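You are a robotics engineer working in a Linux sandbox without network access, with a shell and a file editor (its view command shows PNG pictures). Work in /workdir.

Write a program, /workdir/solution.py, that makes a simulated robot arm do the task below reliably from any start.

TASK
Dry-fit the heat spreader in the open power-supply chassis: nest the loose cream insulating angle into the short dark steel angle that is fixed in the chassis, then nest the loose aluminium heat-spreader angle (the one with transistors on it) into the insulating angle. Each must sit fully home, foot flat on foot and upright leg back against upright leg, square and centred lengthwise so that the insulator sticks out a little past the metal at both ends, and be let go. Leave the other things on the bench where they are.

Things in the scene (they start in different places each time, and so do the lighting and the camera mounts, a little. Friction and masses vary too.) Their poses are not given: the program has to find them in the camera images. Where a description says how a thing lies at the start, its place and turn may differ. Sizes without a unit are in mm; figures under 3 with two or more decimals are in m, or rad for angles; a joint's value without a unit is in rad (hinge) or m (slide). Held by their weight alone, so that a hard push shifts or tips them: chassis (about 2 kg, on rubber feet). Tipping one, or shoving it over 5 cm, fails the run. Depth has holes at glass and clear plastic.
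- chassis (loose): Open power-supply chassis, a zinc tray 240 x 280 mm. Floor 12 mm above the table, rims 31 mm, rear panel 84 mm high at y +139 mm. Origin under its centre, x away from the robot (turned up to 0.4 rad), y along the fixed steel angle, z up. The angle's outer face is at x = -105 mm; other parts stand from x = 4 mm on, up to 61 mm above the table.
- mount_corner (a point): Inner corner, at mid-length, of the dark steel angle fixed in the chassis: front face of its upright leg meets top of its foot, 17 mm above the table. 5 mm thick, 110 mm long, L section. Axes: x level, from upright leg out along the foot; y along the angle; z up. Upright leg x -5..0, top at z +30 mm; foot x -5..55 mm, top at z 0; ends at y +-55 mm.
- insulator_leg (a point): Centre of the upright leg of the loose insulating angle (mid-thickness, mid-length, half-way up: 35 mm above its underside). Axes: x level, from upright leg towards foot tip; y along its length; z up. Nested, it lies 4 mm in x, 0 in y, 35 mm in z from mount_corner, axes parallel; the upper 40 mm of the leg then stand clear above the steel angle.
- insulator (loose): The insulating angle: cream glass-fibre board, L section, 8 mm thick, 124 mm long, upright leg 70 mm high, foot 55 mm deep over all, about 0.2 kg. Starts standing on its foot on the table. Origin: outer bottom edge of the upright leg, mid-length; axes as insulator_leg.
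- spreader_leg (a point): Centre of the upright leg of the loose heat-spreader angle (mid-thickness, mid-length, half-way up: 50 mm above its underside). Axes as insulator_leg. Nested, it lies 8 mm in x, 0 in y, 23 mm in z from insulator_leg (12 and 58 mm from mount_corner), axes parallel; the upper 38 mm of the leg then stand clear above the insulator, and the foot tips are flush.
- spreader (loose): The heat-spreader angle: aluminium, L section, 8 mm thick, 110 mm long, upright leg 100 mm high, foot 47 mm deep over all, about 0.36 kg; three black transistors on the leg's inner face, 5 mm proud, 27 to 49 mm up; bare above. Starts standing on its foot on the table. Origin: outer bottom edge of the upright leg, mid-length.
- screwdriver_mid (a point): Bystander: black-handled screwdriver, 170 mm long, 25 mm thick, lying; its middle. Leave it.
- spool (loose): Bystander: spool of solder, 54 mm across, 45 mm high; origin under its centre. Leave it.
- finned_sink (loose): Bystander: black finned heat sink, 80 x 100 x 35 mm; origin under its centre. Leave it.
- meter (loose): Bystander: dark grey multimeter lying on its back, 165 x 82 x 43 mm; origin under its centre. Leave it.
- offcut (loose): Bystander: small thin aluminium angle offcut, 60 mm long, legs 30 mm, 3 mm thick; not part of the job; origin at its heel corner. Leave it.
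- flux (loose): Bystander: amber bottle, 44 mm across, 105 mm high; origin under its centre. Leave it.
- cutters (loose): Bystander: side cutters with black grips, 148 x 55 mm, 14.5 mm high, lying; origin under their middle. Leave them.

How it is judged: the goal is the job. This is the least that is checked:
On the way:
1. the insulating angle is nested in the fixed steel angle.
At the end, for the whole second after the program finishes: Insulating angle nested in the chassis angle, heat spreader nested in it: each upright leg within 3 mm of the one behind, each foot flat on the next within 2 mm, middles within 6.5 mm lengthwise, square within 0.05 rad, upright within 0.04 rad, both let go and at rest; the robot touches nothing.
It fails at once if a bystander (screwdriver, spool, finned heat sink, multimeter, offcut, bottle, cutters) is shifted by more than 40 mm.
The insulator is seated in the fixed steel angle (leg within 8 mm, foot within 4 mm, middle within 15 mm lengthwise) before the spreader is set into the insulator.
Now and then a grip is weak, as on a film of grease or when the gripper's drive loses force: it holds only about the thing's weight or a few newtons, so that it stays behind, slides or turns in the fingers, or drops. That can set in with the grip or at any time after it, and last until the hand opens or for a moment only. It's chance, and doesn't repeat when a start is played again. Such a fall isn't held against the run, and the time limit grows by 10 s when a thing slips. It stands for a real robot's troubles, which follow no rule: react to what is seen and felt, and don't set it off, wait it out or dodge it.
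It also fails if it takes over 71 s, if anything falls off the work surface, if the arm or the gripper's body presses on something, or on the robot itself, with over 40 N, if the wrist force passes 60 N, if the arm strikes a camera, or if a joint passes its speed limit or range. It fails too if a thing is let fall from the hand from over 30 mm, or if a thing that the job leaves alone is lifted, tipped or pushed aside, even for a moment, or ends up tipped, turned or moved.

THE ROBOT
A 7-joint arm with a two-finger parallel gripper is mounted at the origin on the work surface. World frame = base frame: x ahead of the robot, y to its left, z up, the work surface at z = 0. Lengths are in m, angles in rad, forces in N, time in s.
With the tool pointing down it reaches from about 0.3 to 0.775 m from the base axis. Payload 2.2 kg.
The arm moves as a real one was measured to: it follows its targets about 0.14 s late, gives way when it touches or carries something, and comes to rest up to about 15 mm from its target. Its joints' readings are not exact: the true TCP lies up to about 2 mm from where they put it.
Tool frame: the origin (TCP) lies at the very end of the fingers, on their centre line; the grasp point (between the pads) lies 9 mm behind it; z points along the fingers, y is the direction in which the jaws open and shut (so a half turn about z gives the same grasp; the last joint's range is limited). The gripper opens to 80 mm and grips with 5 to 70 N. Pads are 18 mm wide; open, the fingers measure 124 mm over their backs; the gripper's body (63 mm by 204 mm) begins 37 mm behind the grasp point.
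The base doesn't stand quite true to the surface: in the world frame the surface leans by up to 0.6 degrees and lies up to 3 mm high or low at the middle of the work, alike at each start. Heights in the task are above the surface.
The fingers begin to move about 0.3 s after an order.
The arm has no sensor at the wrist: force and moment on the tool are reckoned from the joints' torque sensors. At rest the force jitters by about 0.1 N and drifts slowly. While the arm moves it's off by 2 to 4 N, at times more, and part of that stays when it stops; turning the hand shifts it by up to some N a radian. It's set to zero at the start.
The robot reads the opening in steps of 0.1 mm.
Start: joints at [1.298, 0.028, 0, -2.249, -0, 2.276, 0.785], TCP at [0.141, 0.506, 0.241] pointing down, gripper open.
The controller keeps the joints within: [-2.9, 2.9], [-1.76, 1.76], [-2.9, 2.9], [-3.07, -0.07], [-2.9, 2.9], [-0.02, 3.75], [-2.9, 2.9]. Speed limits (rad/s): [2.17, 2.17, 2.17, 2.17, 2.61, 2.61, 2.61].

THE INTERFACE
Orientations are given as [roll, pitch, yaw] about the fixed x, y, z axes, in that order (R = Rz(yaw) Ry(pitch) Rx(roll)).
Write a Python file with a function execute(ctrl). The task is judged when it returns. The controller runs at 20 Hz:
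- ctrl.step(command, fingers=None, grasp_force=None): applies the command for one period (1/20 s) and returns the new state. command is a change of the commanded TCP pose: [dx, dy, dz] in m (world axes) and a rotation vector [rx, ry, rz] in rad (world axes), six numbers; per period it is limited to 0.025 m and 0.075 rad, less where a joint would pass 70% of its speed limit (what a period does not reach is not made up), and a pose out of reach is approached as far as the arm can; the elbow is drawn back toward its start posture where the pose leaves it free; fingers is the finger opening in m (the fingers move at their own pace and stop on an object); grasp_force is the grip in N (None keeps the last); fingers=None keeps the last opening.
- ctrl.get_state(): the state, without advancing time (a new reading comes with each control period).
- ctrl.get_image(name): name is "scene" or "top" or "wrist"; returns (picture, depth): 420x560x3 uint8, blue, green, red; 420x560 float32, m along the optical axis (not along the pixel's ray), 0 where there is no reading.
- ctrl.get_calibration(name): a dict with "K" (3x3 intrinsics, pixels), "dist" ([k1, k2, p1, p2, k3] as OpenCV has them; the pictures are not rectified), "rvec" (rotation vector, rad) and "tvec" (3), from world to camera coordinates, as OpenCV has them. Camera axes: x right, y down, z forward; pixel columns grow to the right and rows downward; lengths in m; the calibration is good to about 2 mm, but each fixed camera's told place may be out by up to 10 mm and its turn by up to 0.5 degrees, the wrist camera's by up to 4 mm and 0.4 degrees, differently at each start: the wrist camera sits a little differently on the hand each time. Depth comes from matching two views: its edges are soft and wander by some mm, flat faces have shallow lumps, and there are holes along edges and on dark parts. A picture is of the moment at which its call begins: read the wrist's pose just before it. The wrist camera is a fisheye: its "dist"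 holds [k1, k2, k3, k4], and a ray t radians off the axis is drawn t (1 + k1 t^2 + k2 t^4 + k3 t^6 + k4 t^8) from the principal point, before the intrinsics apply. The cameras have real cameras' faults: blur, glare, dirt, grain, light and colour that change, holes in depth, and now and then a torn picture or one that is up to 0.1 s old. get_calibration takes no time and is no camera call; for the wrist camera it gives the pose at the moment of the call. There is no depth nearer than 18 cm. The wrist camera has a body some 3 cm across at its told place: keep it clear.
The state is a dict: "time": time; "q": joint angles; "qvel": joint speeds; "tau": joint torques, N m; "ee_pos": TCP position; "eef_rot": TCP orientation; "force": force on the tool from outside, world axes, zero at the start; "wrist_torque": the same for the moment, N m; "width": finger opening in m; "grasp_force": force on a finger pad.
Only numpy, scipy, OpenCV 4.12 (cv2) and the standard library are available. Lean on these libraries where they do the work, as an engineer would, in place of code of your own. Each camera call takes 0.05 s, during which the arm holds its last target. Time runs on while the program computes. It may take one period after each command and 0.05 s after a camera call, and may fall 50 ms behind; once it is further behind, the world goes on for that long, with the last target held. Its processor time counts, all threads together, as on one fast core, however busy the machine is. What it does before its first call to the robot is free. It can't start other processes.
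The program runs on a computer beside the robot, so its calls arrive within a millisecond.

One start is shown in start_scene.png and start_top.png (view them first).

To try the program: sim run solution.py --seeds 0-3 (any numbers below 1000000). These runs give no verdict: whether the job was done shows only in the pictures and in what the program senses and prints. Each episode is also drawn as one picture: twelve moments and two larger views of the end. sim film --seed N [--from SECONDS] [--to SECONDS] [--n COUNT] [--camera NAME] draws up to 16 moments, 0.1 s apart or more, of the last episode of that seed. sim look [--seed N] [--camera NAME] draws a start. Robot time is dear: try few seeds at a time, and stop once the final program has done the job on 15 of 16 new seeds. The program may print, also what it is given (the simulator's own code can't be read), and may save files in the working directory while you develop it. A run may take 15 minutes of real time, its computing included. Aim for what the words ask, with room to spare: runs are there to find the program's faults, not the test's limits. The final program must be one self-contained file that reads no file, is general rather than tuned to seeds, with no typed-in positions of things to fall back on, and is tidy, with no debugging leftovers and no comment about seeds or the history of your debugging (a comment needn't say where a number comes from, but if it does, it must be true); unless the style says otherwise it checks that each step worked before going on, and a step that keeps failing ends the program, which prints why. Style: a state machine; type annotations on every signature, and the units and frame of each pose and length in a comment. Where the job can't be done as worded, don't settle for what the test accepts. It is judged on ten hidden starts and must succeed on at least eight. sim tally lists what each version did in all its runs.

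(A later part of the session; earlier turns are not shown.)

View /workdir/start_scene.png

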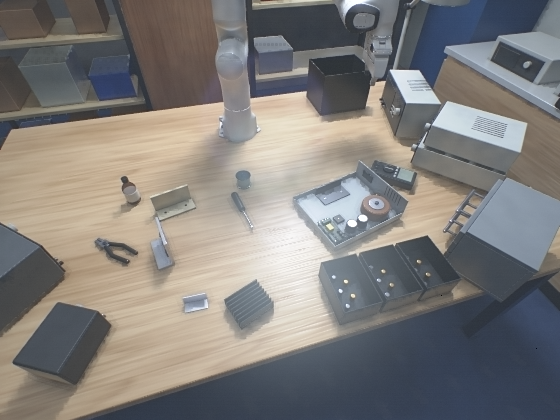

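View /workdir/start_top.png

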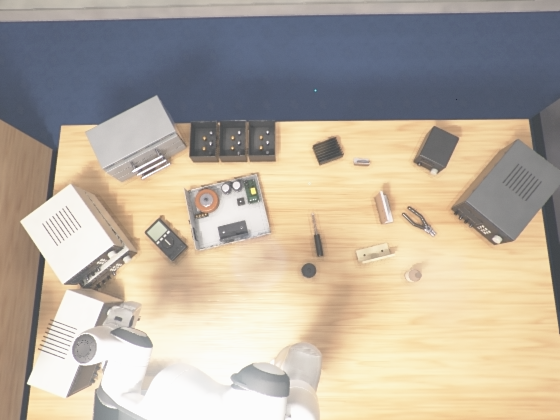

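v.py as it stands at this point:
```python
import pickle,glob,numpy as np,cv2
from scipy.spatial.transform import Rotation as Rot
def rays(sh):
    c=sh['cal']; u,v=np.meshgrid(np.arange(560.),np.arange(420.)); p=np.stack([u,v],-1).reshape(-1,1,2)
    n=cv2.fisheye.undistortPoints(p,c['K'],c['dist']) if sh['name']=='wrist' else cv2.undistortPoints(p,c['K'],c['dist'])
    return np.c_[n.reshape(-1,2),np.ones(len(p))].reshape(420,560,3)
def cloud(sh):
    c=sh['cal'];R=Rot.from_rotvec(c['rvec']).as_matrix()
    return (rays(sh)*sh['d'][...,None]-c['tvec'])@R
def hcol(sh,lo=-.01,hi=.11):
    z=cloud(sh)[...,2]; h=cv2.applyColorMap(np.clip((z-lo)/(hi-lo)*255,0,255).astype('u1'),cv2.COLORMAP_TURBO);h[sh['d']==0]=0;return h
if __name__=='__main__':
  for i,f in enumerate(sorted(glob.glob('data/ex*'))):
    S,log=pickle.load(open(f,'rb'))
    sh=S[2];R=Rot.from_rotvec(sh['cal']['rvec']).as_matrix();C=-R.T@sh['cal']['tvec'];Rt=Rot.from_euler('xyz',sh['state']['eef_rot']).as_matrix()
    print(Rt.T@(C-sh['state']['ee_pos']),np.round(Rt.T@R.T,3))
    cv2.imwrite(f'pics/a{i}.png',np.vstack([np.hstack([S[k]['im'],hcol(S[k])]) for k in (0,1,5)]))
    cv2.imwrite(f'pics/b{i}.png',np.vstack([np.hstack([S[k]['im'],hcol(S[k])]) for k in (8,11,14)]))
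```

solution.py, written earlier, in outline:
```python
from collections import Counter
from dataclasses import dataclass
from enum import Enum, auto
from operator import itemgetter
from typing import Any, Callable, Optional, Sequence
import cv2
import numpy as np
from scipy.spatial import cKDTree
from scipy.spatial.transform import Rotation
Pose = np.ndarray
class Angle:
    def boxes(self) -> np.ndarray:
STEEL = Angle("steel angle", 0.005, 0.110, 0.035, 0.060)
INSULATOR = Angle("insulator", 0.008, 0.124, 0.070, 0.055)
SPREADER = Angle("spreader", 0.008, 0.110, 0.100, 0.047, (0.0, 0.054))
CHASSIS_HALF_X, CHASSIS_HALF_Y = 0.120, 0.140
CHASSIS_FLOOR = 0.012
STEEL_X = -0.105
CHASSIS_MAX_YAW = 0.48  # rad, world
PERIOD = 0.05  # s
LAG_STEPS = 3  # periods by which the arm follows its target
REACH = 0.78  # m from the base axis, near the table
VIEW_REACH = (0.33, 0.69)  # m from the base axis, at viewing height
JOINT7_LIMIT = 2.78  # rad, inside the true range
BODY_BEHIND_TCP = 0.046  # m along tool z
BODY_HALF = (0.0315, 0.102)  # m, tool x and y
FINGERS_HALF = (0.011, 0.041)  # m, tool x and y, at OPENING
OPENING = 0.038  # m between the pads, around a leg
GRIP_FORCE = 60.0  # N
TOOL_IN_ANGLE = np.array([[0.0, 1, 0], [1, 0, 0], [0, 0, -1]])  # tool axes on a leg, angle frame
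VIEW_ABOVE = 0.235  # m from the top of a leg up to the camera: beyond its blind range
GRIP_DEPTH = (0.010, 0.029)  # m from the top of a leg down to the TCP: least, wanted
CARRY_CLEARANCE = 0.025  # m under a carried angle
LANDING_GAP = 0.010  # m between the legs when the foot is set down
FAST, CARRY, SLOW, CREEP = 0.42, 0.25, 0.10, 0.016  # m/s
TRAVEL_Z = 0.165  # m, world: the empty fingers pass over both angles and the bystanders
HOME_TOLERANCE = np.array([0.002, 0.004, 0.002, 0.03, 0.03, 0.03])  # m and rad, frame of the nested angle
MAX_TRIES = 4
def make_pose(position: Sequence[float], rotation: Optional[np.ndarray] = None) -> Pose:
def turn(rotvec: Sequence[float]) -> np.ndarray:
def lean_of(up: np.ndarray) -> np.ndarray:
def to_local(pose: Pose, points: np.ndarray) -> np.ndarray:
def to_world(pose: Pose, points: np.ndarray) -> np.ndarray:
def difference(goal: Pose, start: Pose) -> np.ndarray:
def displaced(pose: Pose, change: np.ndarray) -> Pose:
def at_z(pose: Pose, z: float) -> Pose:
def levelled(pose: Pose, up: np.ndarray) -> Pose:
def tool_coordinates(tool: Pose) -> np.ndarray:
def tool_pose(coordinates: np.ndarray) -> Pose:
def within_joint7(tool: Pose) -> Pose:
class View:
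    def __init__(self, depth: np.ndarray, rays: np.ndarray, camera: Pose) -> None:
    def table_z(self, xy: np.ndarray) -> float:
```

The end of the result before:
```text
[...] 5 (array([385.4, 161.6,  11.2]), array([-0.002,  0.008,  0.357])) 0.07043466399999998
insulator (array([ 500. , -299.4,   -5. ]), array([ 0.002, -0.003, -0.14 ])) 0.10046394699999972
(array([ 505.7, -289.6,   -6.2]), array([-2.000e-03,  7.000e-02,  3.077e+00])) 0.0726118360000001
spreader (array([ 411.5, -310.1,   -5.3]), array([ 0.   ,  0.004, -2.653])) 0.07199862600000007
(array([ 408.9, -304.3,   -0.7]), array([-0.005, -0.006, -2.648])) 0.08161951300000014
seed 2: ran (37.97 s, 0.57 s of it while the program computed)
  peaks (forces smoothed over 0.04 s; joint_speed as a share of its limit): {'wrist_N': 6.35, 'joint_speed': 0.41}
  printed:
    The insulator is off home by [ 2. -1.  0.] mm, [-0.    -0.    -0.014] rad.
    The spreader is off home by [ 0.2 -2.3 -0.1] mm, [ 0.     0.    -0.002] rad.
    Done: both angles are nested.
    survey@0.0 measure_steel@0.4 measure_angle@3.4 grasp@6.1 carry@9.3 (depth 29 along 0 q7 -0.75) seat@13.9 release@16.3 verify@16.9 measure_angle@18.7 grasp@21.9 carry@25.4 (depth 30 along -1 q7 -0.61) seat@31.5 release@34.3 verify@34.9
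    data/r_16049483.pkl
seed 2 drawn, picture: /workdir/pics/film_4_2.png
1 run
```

View /workdir/pics/film_4_2.png

```bash
cd /workdir; cat > tr.py <<'E'
import sys,pickle,numpy as np,cv2
from solution import *
import v
np.set_printoptions(suppress=True,linewidth=200,formatter={'float':lambda x:'%6.1f'%x})
S,L,E=pickle.load(open(sys.argv[1],'rb')); t0,t1=float(sys.argv[2]),float(sys.argv[3]); k=int(sys.argv[4])
for tag,st,tg,trim in L[::k]:
    if not t0<=st['time']<=t1: continue
    e=[x for x in E if x[1]<st['time']][-1]; M=e[2]['steel angle']@make_pose([.005,0,.005]); Mi=np.linalg.inv(M); R=M[:3,:3]
    P=make_pose(st['ee_pos'],Rotation.from_euler('xyz',st['eef_rot']).as_matrix())
    a=difference(Mi@P@e[3],np.eye(4)) if tag!='grasp' else difference(P,tg)
    print('%5.2f %-7s'%(st['time'],tag[:7]),a*1e3,'lead',(displaced(tg,trim)[:3,3]-P[:3,3])@R*1e3,'F',st['force']@R,'w %.1f g %.0f'%(st['width']*1e3,st['grasp_force']))
E
cat > sh.py <<'E'
import sys,pickle,numpy as np,cv2,v
S=[s for s in pickle.load(open(sys.argv[1],'rb'))[0] if s['name']=='wrist']
if len(sys.argv)>2: S=[s for s in S if float(sys.argv[2])<=s['state']['time']<=float(sys.argv[3])]
I=[cv2.putText(s['im'].copy(),'%s %.1f'%(s['tag'],s['state']['time']),(150,400),0,.7,(0,255,255),2) for s in S][:12]
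while len(I)%3: I.append(I[0]*0)
cv2.imwrite('pics/s.png',np.vstack([np.hstack(I[i:i+3]) for i in range(0,len(I),3)]))
E
python3 tr.py data/r_16049483.pkl 7.5 10.4 3;python3 tr.py data/r_16049483.pkl 12.5 17.3 2; python3 tr.py data/r_16049483.pkl 30.7 35.2 2; python3 sh.py data/r_16049483.pkl
```

View /workdir/pics/s.png

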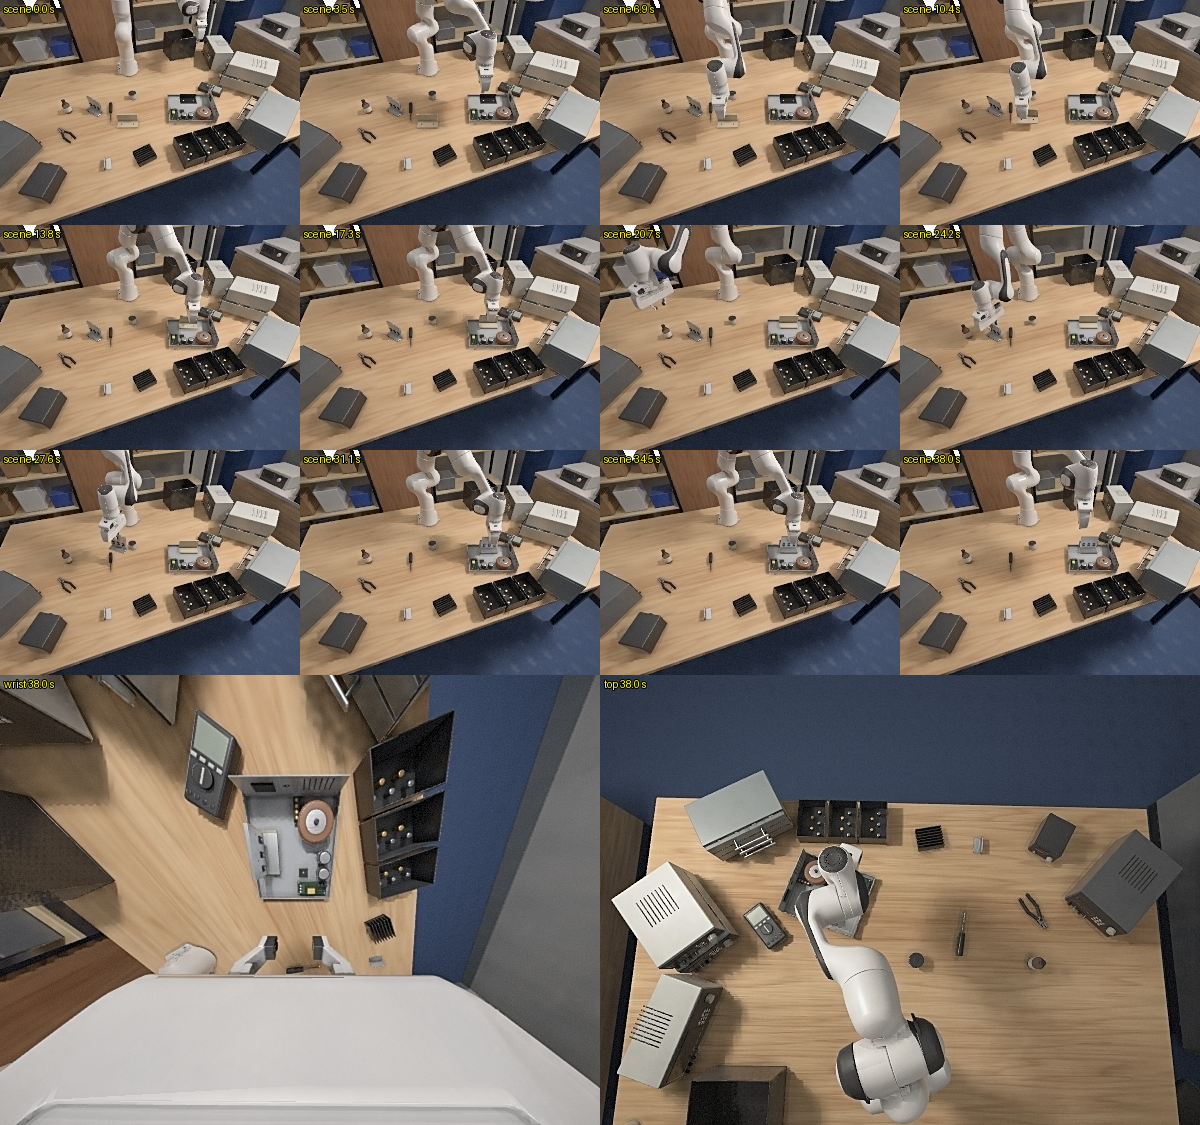

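```text
 7.63 grasp   [   0.4    0.5   18.3    2.2   -1.3    5.0] lead [   0.4   -3.3  -18.7] F [  -0.7   -0.8    0.1] w 38.0 g 0
 7.78 grasp   [  -1.4   -0.6   15.7   -1.8   -0.1    2.9] lead [   1.8   -1.8  -17.1] F [  -0.8   -0.3    0.1] w 38.0 g 0
 7.93 grasp   [  -3.9   -0.1    5.6   -3.5    3.0    1.9] lead [   5.0   -1.0   -7.5] F [   0.7   -2.0    1.5] w 38.0 g 0
 8.08 grasp   [  -5.4    0.7   -2.5   -3.1    5.2    1.4] lead [   7.9   -1.0    0.9] F [  -0.5    0.4    2.1] w 38.0 g 0
 8.23 grasp   [  -4.1    0.8   -2.7   -2.6    3.3    1.0] lead [   6.7   -1.5    1.2] F [  -1.5   -1.3    0.6] w 38.0 g 0
 8.38 grasp   [  -2.3    0.4   -1.7   -2.8   -0.1    0.7] lead [   6.5   -1.5    1.2] F [   0.0   -0.6    0.2] w 38.0 g 0
 8.53 grasp   [  -0.8   -0.0   -0.7   -2.4   -3.2    0.3] lead [   5.7   -1.4    0.9] F [   0.5   -1.5   -0.8] w 38.0 g 0
 8.68 grasp   [   0.1   -0.2   -0.2   -2.1   -4.9    0.1] lead [   4.8   -1.5    0.4] F [   0.2   -2.1   -0.9] w 38.0 g 0
 8.83 grasp   [   0.2   -0.3   -0.2   -2.0   -5.1    0.0] lead [   4.7   -1.5    0.3] F [   0.4   -2.5   -1.3] w 38.0 g 0
 8.98 grasp   [   0.2   -0.2   -0.2   -2.0   -5.1    0.1] lead [   4.7   -1.6    0.3] F [   0.7   -2.0   -1.5] w 27.2 g 0
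 9.13 grasp   [   0.2   -0.2   -0.2   -1.9   -4.9    0.1] lead [   4.7   -1.6    0.3] F [   0.5   -2.2   -1.4] w 12.4 g 0
 9.28 grasp   [   0.2   -0.2   -0.3   -1.9   -4.8    0.0] lead [   4.7   -1.5    0.4] F [   0.3   -2.3   -2.0] w 7.6 g 60
 9.48 carry   [ 196.8 -392.5  -18.0    4.2   -3.2   15.3] lead [   4.7   -1.6    1.9] F [  -0.3   -2.4   -1.3] w 7.6 g 60
 9.63 carry   [ 196.9 -392.5  -18.0    4.0   -3.3   15.3] lead [   4.6   -1.6   10.2] F [  -0.2   -2.2   -3.0] w 7.6 g 60
 9.78 carry   [ 197.7 -392.5  -16.8    3.3   -1.3   15.5] lead [   3.7   -1.8   22.6] F [  -1.2   -1.0   -3.6] w 7.6 g 60
 9.93 carry   [ 199.7 -392.3   -9.0    3.3    1.0   15.4] lead [   1.5   -2.1   28.9] F [  -0.7   -1.6   -4.7] w 7.6 g 60
10.08 carry   [ 201.7 -391.9    5.4    4.5    1.1   15.4] lead [  -0.4   -2.5   28.5] F [   0.5   -0.8   -6.0] w 7.6 g 60
10.23 carry   [ 203.3 -391.5   21.6    6.0    0.5   15.2] lead [  -3.7    0.7   24.9] F [   0.6   -2.8   -3.7] w 7.6 g 60
10.38 carry   [ 203.8 -386.7   35.2    8.2   -0.4   12.2] lead [ -13.6   16.0   17.1] F [   0.5   -2.2   -2.3] w 7.9 g 20
12.58 carry   [  11.4   -5.8   47.8    4.8    6.2   -5.5] lead [   4.2    6.8   -4.7] F [  -0.1   -2.0   -2.8] w 7.6 g 60
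12.68 carry   [  11.4   -6.8   43.6   -0.7    8.4   -5.2] lead [   3.7    8.8   -9.3] F [   0.6   -1.7    0.7] w 7.6 g 60
12.78 carry   [  10.7   -6.3   36.8   -3.8    9.0   -3.6] lead [   4.1    9.6  -11.9] F [   0.1    0.1   -2.1] w 7.6 g 60
12.88 carry   [   9.8   -5.0   27.8   -4.4    8.1   -2.2] lead [   4.9    9.4  -11.2] F [   0.9    0.4   -2.5] w 7.6 g 60
12.98 carry   [   8.9   -3.5   18.1   -4.7    7.5   -1.0] lead [   5.8    8.8   -6.6] F [   0.4   -1.4   -1.4] w 7.6 g 60
13.08 carry   [   8.6   -2.5    9.9   -5.2    7.3   -0.4] lead [   6.3    8.3   -0.1] F [   0.8   -1.9   -1.5] w 7.6 g 60
13.18 carry   [   9.4   -1.1    5.6   -4.3    5.5    0.3] lead [   5.8    7.5    4.4] F [  -1.9   -3.4    3.1] w 7.6 g 60
13.28 carry   [  11.1    0.6    6.5   -1.3    1.0    0.7] lead [   4.2    5.8    3.4] F [  -0.7   -0.4   -1.4] w 7.6 g 60
13.38 carry   [  11.6    0.8    6.8   -1.6   -0.6    0.8] lead [   3.6    5.5    3.2] F [  -0.2   -2.2   -2.1] w 7.6 g 60
13.48 carry   [  11.8    0.6    6.7   -2.5   -1.5    1.2] lead [   2.9    5.4    3.4] F [  -0.8   -2.3   -2.0] w 7.6 g 60
13.58 carry   [  11.9    0.5    6.6   -3.3   -2.3    1.6] lead [   2.4    5.3    3.5] F [  -0.8   -2.3   -2.3] w 7.6 g 60
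13.68 carry   [  11.8    0.5    6.6   -3.9   -3.0    2.1] lead [   1.9    5.0    3.6] F [   0.3   -1.0   -2.6] w 7.6 g 60
13.78 carry   [  11.8    0.6    6.6   -4.4   -3.5    2.6] lead [   1.5    4.7    3.7] F [   0.6   -1.2   -3.3] w 7.6 g 60
13.88 carry   [  11.7    0.5    6.6   -4.8   -3.9    3.0] lead [   1.1    4.5    3.9] F [   1.0   -1.3   -3.1] w 7.6 g 60
14.03 seat    [  11.7    0.5    6.5   -5.2   -4.3    3.3] lead [   0.6    4.3    3.3] F [   0.9   -1.3   -3.6] w 7.6 g 60
14.13 seat    [  11.8    0.5    6.5   -5.5   -4.5    3.3] lead [   0.3    4.1    1.7] F [   1.0   -0.7   -3.2] w 7.6 g 60
14.23 seat    [  11.9    0.4    6.0   -5.4   -4.9    3.3] lead [  -0.1    4.1    0.6] F [   1.3   -0.5   -2.6] w 7.6 g 60
14.33 seat    [  12.3    0.9    5.8   -3.7   -6.5    3.4] lead [  -0.8    3.6   -0.8] F [   0.2   -0.0   -1.3] w 7.6 g 60
14.43 seat    [  12.5    1.2    5.6   -2.3   -7.5    3.0] lead [  -1.4    3.0   -2.2] F [  -0.2   -0.9   -0.0] w 7.6 g 60
14.53 seat    [  12.6    1.6    5.4   -0.6   -7.8    1.3] lead [  -1.9    2.5   -3.6] F [   0.1   -1.5    0.8] w 7.6 g 60
14.63 seat    [  12.6    1.9    5.2    0.9   -7.7   -0.7] lead [  -3.2    1.9   -4.2] F [   0.6   -0.6    2.2] w 7.6 g 60
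14.73 seat    [  12.5    2.1    5.1    1.7   -7.2   -2.4] lead [  -4.7    1.3   -4.2] F [   1.4   -1.1    0.9] w 7.6 g 60
14.83 seat    [  12.3    2.4    5.1    2.3   -6.8   -3.6] lead [  -6.1    0.7   -4.2] F [   0.5   -2.1    0.7] w 7.6 g 60
14.93 seat    [  11.7    2.7    5.0    2.9   -6.4   -4.3] lead [  -7.2   -0.1   -4.0] F [   1.2   -1.5    1.1] w 7.6 g 60
15.03 seat    [  11.1    3.1    4.9    3.8   -6.3   -4.7] lead [  -8.2   -1.0   -3.9] F [   0.1   -1.5    2.8] w 7.6 g 60
15.13 seat    [  10.5    3.5    4.7    4.7   -6.2   -4.8] lead [  -9.2   -2.0   -3.8] F [  -0.7   -1.7    3.5] w 7.6 g 60
15.23 seat    [   9.9    3.9    4.6    5.4   -6.1   -4.9] lead [ -10.2   -3.1   -3.6] F [   1.0   -2.4    5.1] w 7.6 g 60
15.33 seat    [   9.4    4.2    4.4    5.9   -6.1   -5.0] lead [ -11.3   -4.1   -3.4] F [   1.2   -1.5    5.0] w 7.6 g 60
15.43 seat    [   9.0    4.5    4.3    6.6   -6.3   -5.0] lead [ -12.5   -5.2   -3.4] F [   2.7   -1.7    7.2] w 7.6 g 60
15.53 seat    [   8.6    4.7    4.2    7.0   -6.4   -5.1] lead [ -13.6   -6.2   -3.3] F [   1.7   -1.0    7.8] w 7.6 g 60
15.63 seat    [   7.8    4.8    4.2    7.6   -6.5   -4.9] lead [ -14.5   -7.2   -3.2] F [   2.0   -1.0    6.7] w 7.6 g 60
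15.73 seat    [   6.7    4.9    4.2    7.8   -6.1   -4.4] lead [ -15.0   -8.2   -3.2] F [   2.8   -2.1    6.1] w 7.6 g 60
15.83 seat    [   5.1    4.8    4.1    7.5   -5.3   -3.5] lead [ -15.0   -9.0   -3.2] F [   1.7    0.7    5.0] w 7.6 g 60
15.93 seat    [   3.3    4.5    4.2    6.8   -4.3   -2.3] lead [ -14.8   -9.7   -3.2] F [   1.6    0.3    6.4] w 7.6 g 60
16.03 seat    [   1.5    4.1    4.2    6.1   -3.5   -1.1] lead [ -14.7  -10.2   -3.3] F [   1.5   -0.4    8.0] w 7.6 g 60
16.13 seat    [  -0.3    3.6    4.2    5.2   -2.6   -0.1] lead [ -14.5  -10.4   -3.3] F [   2.2   -0.2    5.5] w 7.6 g 60
16.23 seat    [  -0.9    3.3    4.2    5.9   -4.0    0.6] lead [ -15.5  -10.7   -3.3] F [   6.7    0.4    5.2] w 7.6 g 60
16.38 release [  -0.8    3.2    4.2    7.0   -6.1    0.9] lead [  -0.2   -8.3    3.5] F [   4.8    1.3    3.2] w 7.6 g 60
16.48 release [   0.3    2.4    4.5    6.8   -6.1   -2.6] lead [  -1.2   -7.5    3.2] F [   2.2    0.2    3.2] w 7.6 g 60
16.58 release [   1.3    1.5    4.6    6.2   -6.3   -5.0] lead [  -2.2   -6.6    3.1] F [  -1.0    1.3    3.1] w 7.6 g 60
16.68 release [   1.6    0.5    4.3    4.0   -5.1   -6.4] lead [  -2.6   -5.6    3.4] F [   0.5   -0.5   -0.9] w 9.8 g 0
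16.78 release [   1.9   -1.8    3.8   -1.7   -2.2   -8.2] lead [  -2.9   -3.6    3.9] F [  -0.1   -2.0   -0.7] w 18.4 g 0
16.88 release [   2.4   -2.8    3.6   -3.6   -1.7   -9.1] lead [  -3.5   -2.6    4.1] F [  -0.4   -1.6   -0.3] w 28.4 g 0
16.98 verify  [   2.5   -3.1    3.6   -4.1   -1.6   -9.2] lead [  -3.6   -2.4    4.4] F [   0.1   -1.6   -0.3] w 36.4 g 0
17.08 verify  [   2.5   -3.1    3.6   -4.2   -1.5   -9.2] lead [  -3.6   -2.4    8.0] F [  -0.0   -1.4   -0.4] w 37.9 g 0
17.18 verify  [   2.4   -3.4    3.8   -5.2   -0.7   -9.2] lead [  -3.5   -2.2   19.5] F [  -0.6   -1.3   -1.7] w 38.0 g 0
17.28 verify  [   2.2   -3.7    8.1   -7.9    1.1   -9.1] lead [  -3.5   -2.1   35.2] F [   0.6   -0.4   -2.6] w 38.0 g 0
30.73 carry   [  20.0   -2.1   15.4   -4.0    3.7  -13.8] lead [   6.3    8.6    8.1] F [   0.9   -1.0   -3.9] w 7.6 g 60
30.83 carry   [  20.7   -1.7   13.5   -5.1    1.6  -13.1] lead [   5.6    8.2   10.1] F [   0.8   -1.2   -4.2] w 7.6 g 60
30.93 carry   [  21.5   -1.2   13.7   -5.8   -1.6  -12.2] lead [   5.1    7.6    9.8] F [   0.7   -2.9   -3.3] w 7.6 g 60
31.03 carry   [  22.4   -0.8   14.1   -6.5   -4.6  -11.5] lead [   3.9    7.0    9.8] F [   0.3   -2.0   -4.1] w 7.6 g 60
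31.13 carry   [  22.9   -0.6   14.1   -7.2   -6.9  -10.8] lead [   3.0    6.5   10.0] F [   0.1   -2.1   -4.2] w 7.6 g 60
31.23 carry   [  23.2   -0.7   14.0   -8.0   -8.8  -10.3] lead [   2.0    6.2   10.4] F [   0.2   -2.0   -4.5] w 7.6 g 60
31.33 carry   [  23.5   -0.7   13.9   -8.3   -9.8  -10.8] lead [   1.0    5.8   10.8] F [   1.0   -1.5   -4.5] w 7.6 g 60
31.43 carry   [  23.2   -0.4   13.9   -7.3   -8.7  -14.3] lead [   0.4    5.3   11.2] F [   0.4   -0.6   -4.3] w 7.6 g 60
31.53 carry   [  22.6    0.0   13.8   -5.7   -6.6  -18.9] lead [   0.1    4.5   11.6] F [   0.7    0.3   -6.1] w 7.6 g 60
31.68 seat    [  22.0    0.6   13.7   -4.1   -4.5  -23.8] lead [   0.0    3.6   10.3] F [   0.0   -0.9   -4.0] w 7.6 g 60
31.78 seat    [  21.9    0.9   13.7   -3.3   -4.0  -26.3] lead [  -0.2    3.0    8.7] F [   0.4   -0.3   -4.2] w 7.6 g 60
31.88 seat    [  21.9    1.0   13.6   -2.7   -3.9  -27.5] lead [  -0.6    2.4    7.1] F [   0.2    0.2   -4.8] w 7.6 g 60
31.98 seat    [  21.9    1.0   13.4   -2.2   -3.7  -26.4] lead [  -1.0    2.0    5.7] F [  -0.2   -0.2   -5.0] w 7.6 g 60
32.08 seat    [  21.8    0.8   12.9   -1.4   -3.5  -24.2] lead [  -1.2    1.8    4.7] F [  -0.4   -0.5   -5.7] w 7.6 g 60
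32.18 seat    [  21.4    0.2   11.7   -1.1   -2.9  -22.0] lead [  -1.1    2.0    4.3] F [   0.4   -0.2   -4.5] w 7.6 g 60
32.28 seat    [  20.9   -0.3   10.1   -0.9   -2.2  -19.9] lead [  -0.8    2.3    4.3] F [   0.9    0.6   -4.0] w 7.6 g 60
32.38 seat    [  20.8   -0.5    8.9   -0.1   -2.3  -18.2] lead [  -0.9    2.4    3.9] F [   1.5   -0.9   -1.8] w 7.6 g 60
32.48 seat    [  21.0   -0.4    8.9    0.6   -2.6  -17.1] lead [  -1.2    2.1    2.3] F [  -1.3   -2.9    0.1] w 7.6 g 60
32.58 seat    [  21.1   -0.2    8.8    1.1   -2.9  -16.1] lead [  -2.2    1.8    1.5] F [  -1.5   -3.5    1.4] w 7.6 g 60
32.68 seat    [  21.1    0.0    8.8    1.5   -3.3  -15.4] lead [  -3.8    1.4    1.5] F [  -1.0   -3.5    2.5] w 7.6 g 60
32.78 seat    [  21.0    0.3    8.8    1.8   -4.0  -14.9] lead [  -5.3    0.9    1.5] F [  -0.2   -3.6    3.0] w 7.6 g 60
32.88 seat    [  20.9    0.6    8.8    2.0   -4.6  -14.6] lead [  -6.8    0.4    1.6] F [   0.4   -2.5    3.2] w 7.6 g 60
32.98 seat    [  20.6    1.0    8.8    2.3   -5.0  -14.4] lead [  -8.1   -0.4    1.6] F [   0.1   -3.2    3.7] w 7.6 g 60
33.08 seat    [  20.2    1.6    8.7    2.9   -5.4  -14.1] lead [  -9.3   -1.4    1.6] F [   0.8   -3.2    4.9] w 7.6 g 60
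33.18 seat    [  19.8    2.1    8.7    3.2   -5.6  -14.0] lead [ -10.4   -2.4    1.6] F [   0.3   -3.6    4.0] w 7.6 g 60
33.28 seat    [  19.1    2.5    8.7    3.9   -5.8  -13.7] lead [ -11.3   -3.4    1.6] F [   0.7   -3.4    4.0] w 7.6 g 60
33.38 seat    [  18.0    2.9    8.7    4.4   -5.5  -13.2] lead [ -11.8   -4.4    1.6] F [   1.3   -2.8    3.0] w 7.6 g 60
33.48 seat    [  16.4    3.0    8.7    4.4   -4.8  -12.9] lead [ -11.9   -5.3    1.6] F [   1.7   -1.1    1.7] w 7.6 g 60
33.58 seat    [  14.6    3.0    8.7    4.2   -4.0  -12.5] lead [ -11.8   -6.0    1.6] F [   1.3   -1.1    4.6] w 7.6 g 60
33.68 seat    [  12.9    2.7    8.7    3.9   -3.4  -12.2] lead [ -11.7   -6.5    1.6] F [   3.7   -2.2    3.7] w 7.6 g 60
33.78 seat    [  11.2    2.2    8.7    3.5   -2.7  -11.9] lead [ -11.7   -6.8    1.6] F [   3.3    0.3    4.1] w 7.6 g 60
33.88 seat    [   9.5    1.8    8.7    3.1   -2.1  -11.7] lead [ -11.6   -6.9    1.6] F [   2.7   -1.3    2.7] w 7.6 g 60
33.98 seat    [   8.3    1.3    8.7    3.1   -2.1  -11.7] lead [ -12.0   -6.9    1.6] F [   4.4   -1.3    1.8] w 7.6 g 60
34.08 seat    [   7.3    1.0    8.7    3.2   -2.8  -11.3] lead [ -12.6   -7.0    1.6] F [   6.5    1.0    1.1] w 7.6 g 60
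34.18 seat    [   7.3    1.0    8.6    4.2   -4.9  -10.7] lead [ -14.1   -7.3    1.7] F [   6.0    0.4    0.7] w 7.6 g 60
34.28 seat    [   7.2    1.0    8.7    4.6   -6.3  -10.1] lead [ -15.4   -7.6    1.6] F [   7.4    0.6    0.9] w 7.6 g 60
34.43 release [   7.9    0.5    9.0    5.3   -7.6   -9.1] lead [  -1.3   -5.7   10.1] F [   3.4    1.0   -3.0] w 7.6 g 60
34.53 release [   9.2   -1.2    8.9    4.9   -5.0  -11.1] lead [  -2.7   -4.1   10.3] F [  -0.2    0.1   -0.9] w 7.6 g 60
34.63 release [   9.8   -2.0    8.9    4.7   -3.9  -12.2] lead [  -3.5   -3.3   10.2] F [  -1.6    0.7   -2.0] w 7.6 g 60
34.73 release [  10.2   -2.2    9.2    5.2   -4.0  -12.5] lead [  -3.9   -3.0   10.0] F [  -0.6   -0.2   -1.8] w 13.8 g 0
34.83 release [  10.8   -2.2    9.8    6.1   -4.7  -12.7] lead [  -4.5   -2.9    9.3] F [  -0.9   -1.3   -0.9] w 23.3 g 0
34.93 release [  11.3   -2.2   10.3    6.9   -5.0  -13.0] lead [  -4.9   -2.9    8.8] F [  -0.4   -2.7   -1.6] w 33.3 g 0
35.03 verify  [  11.4   -2.2   10.5    7.3   -5.1  -13.0] lead [  -5.0   -2.8    9.9] F [  -1.0   -2.2   -1.4] w 37.4 g 0
35.13 verify  [  11.5   -2.3   11.1    7.2   -4.9  -13.1] lead [  -5.1   -2.8   16.8] F [  -1.3   -1.5   -2.8] w 37.9 g 0
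```

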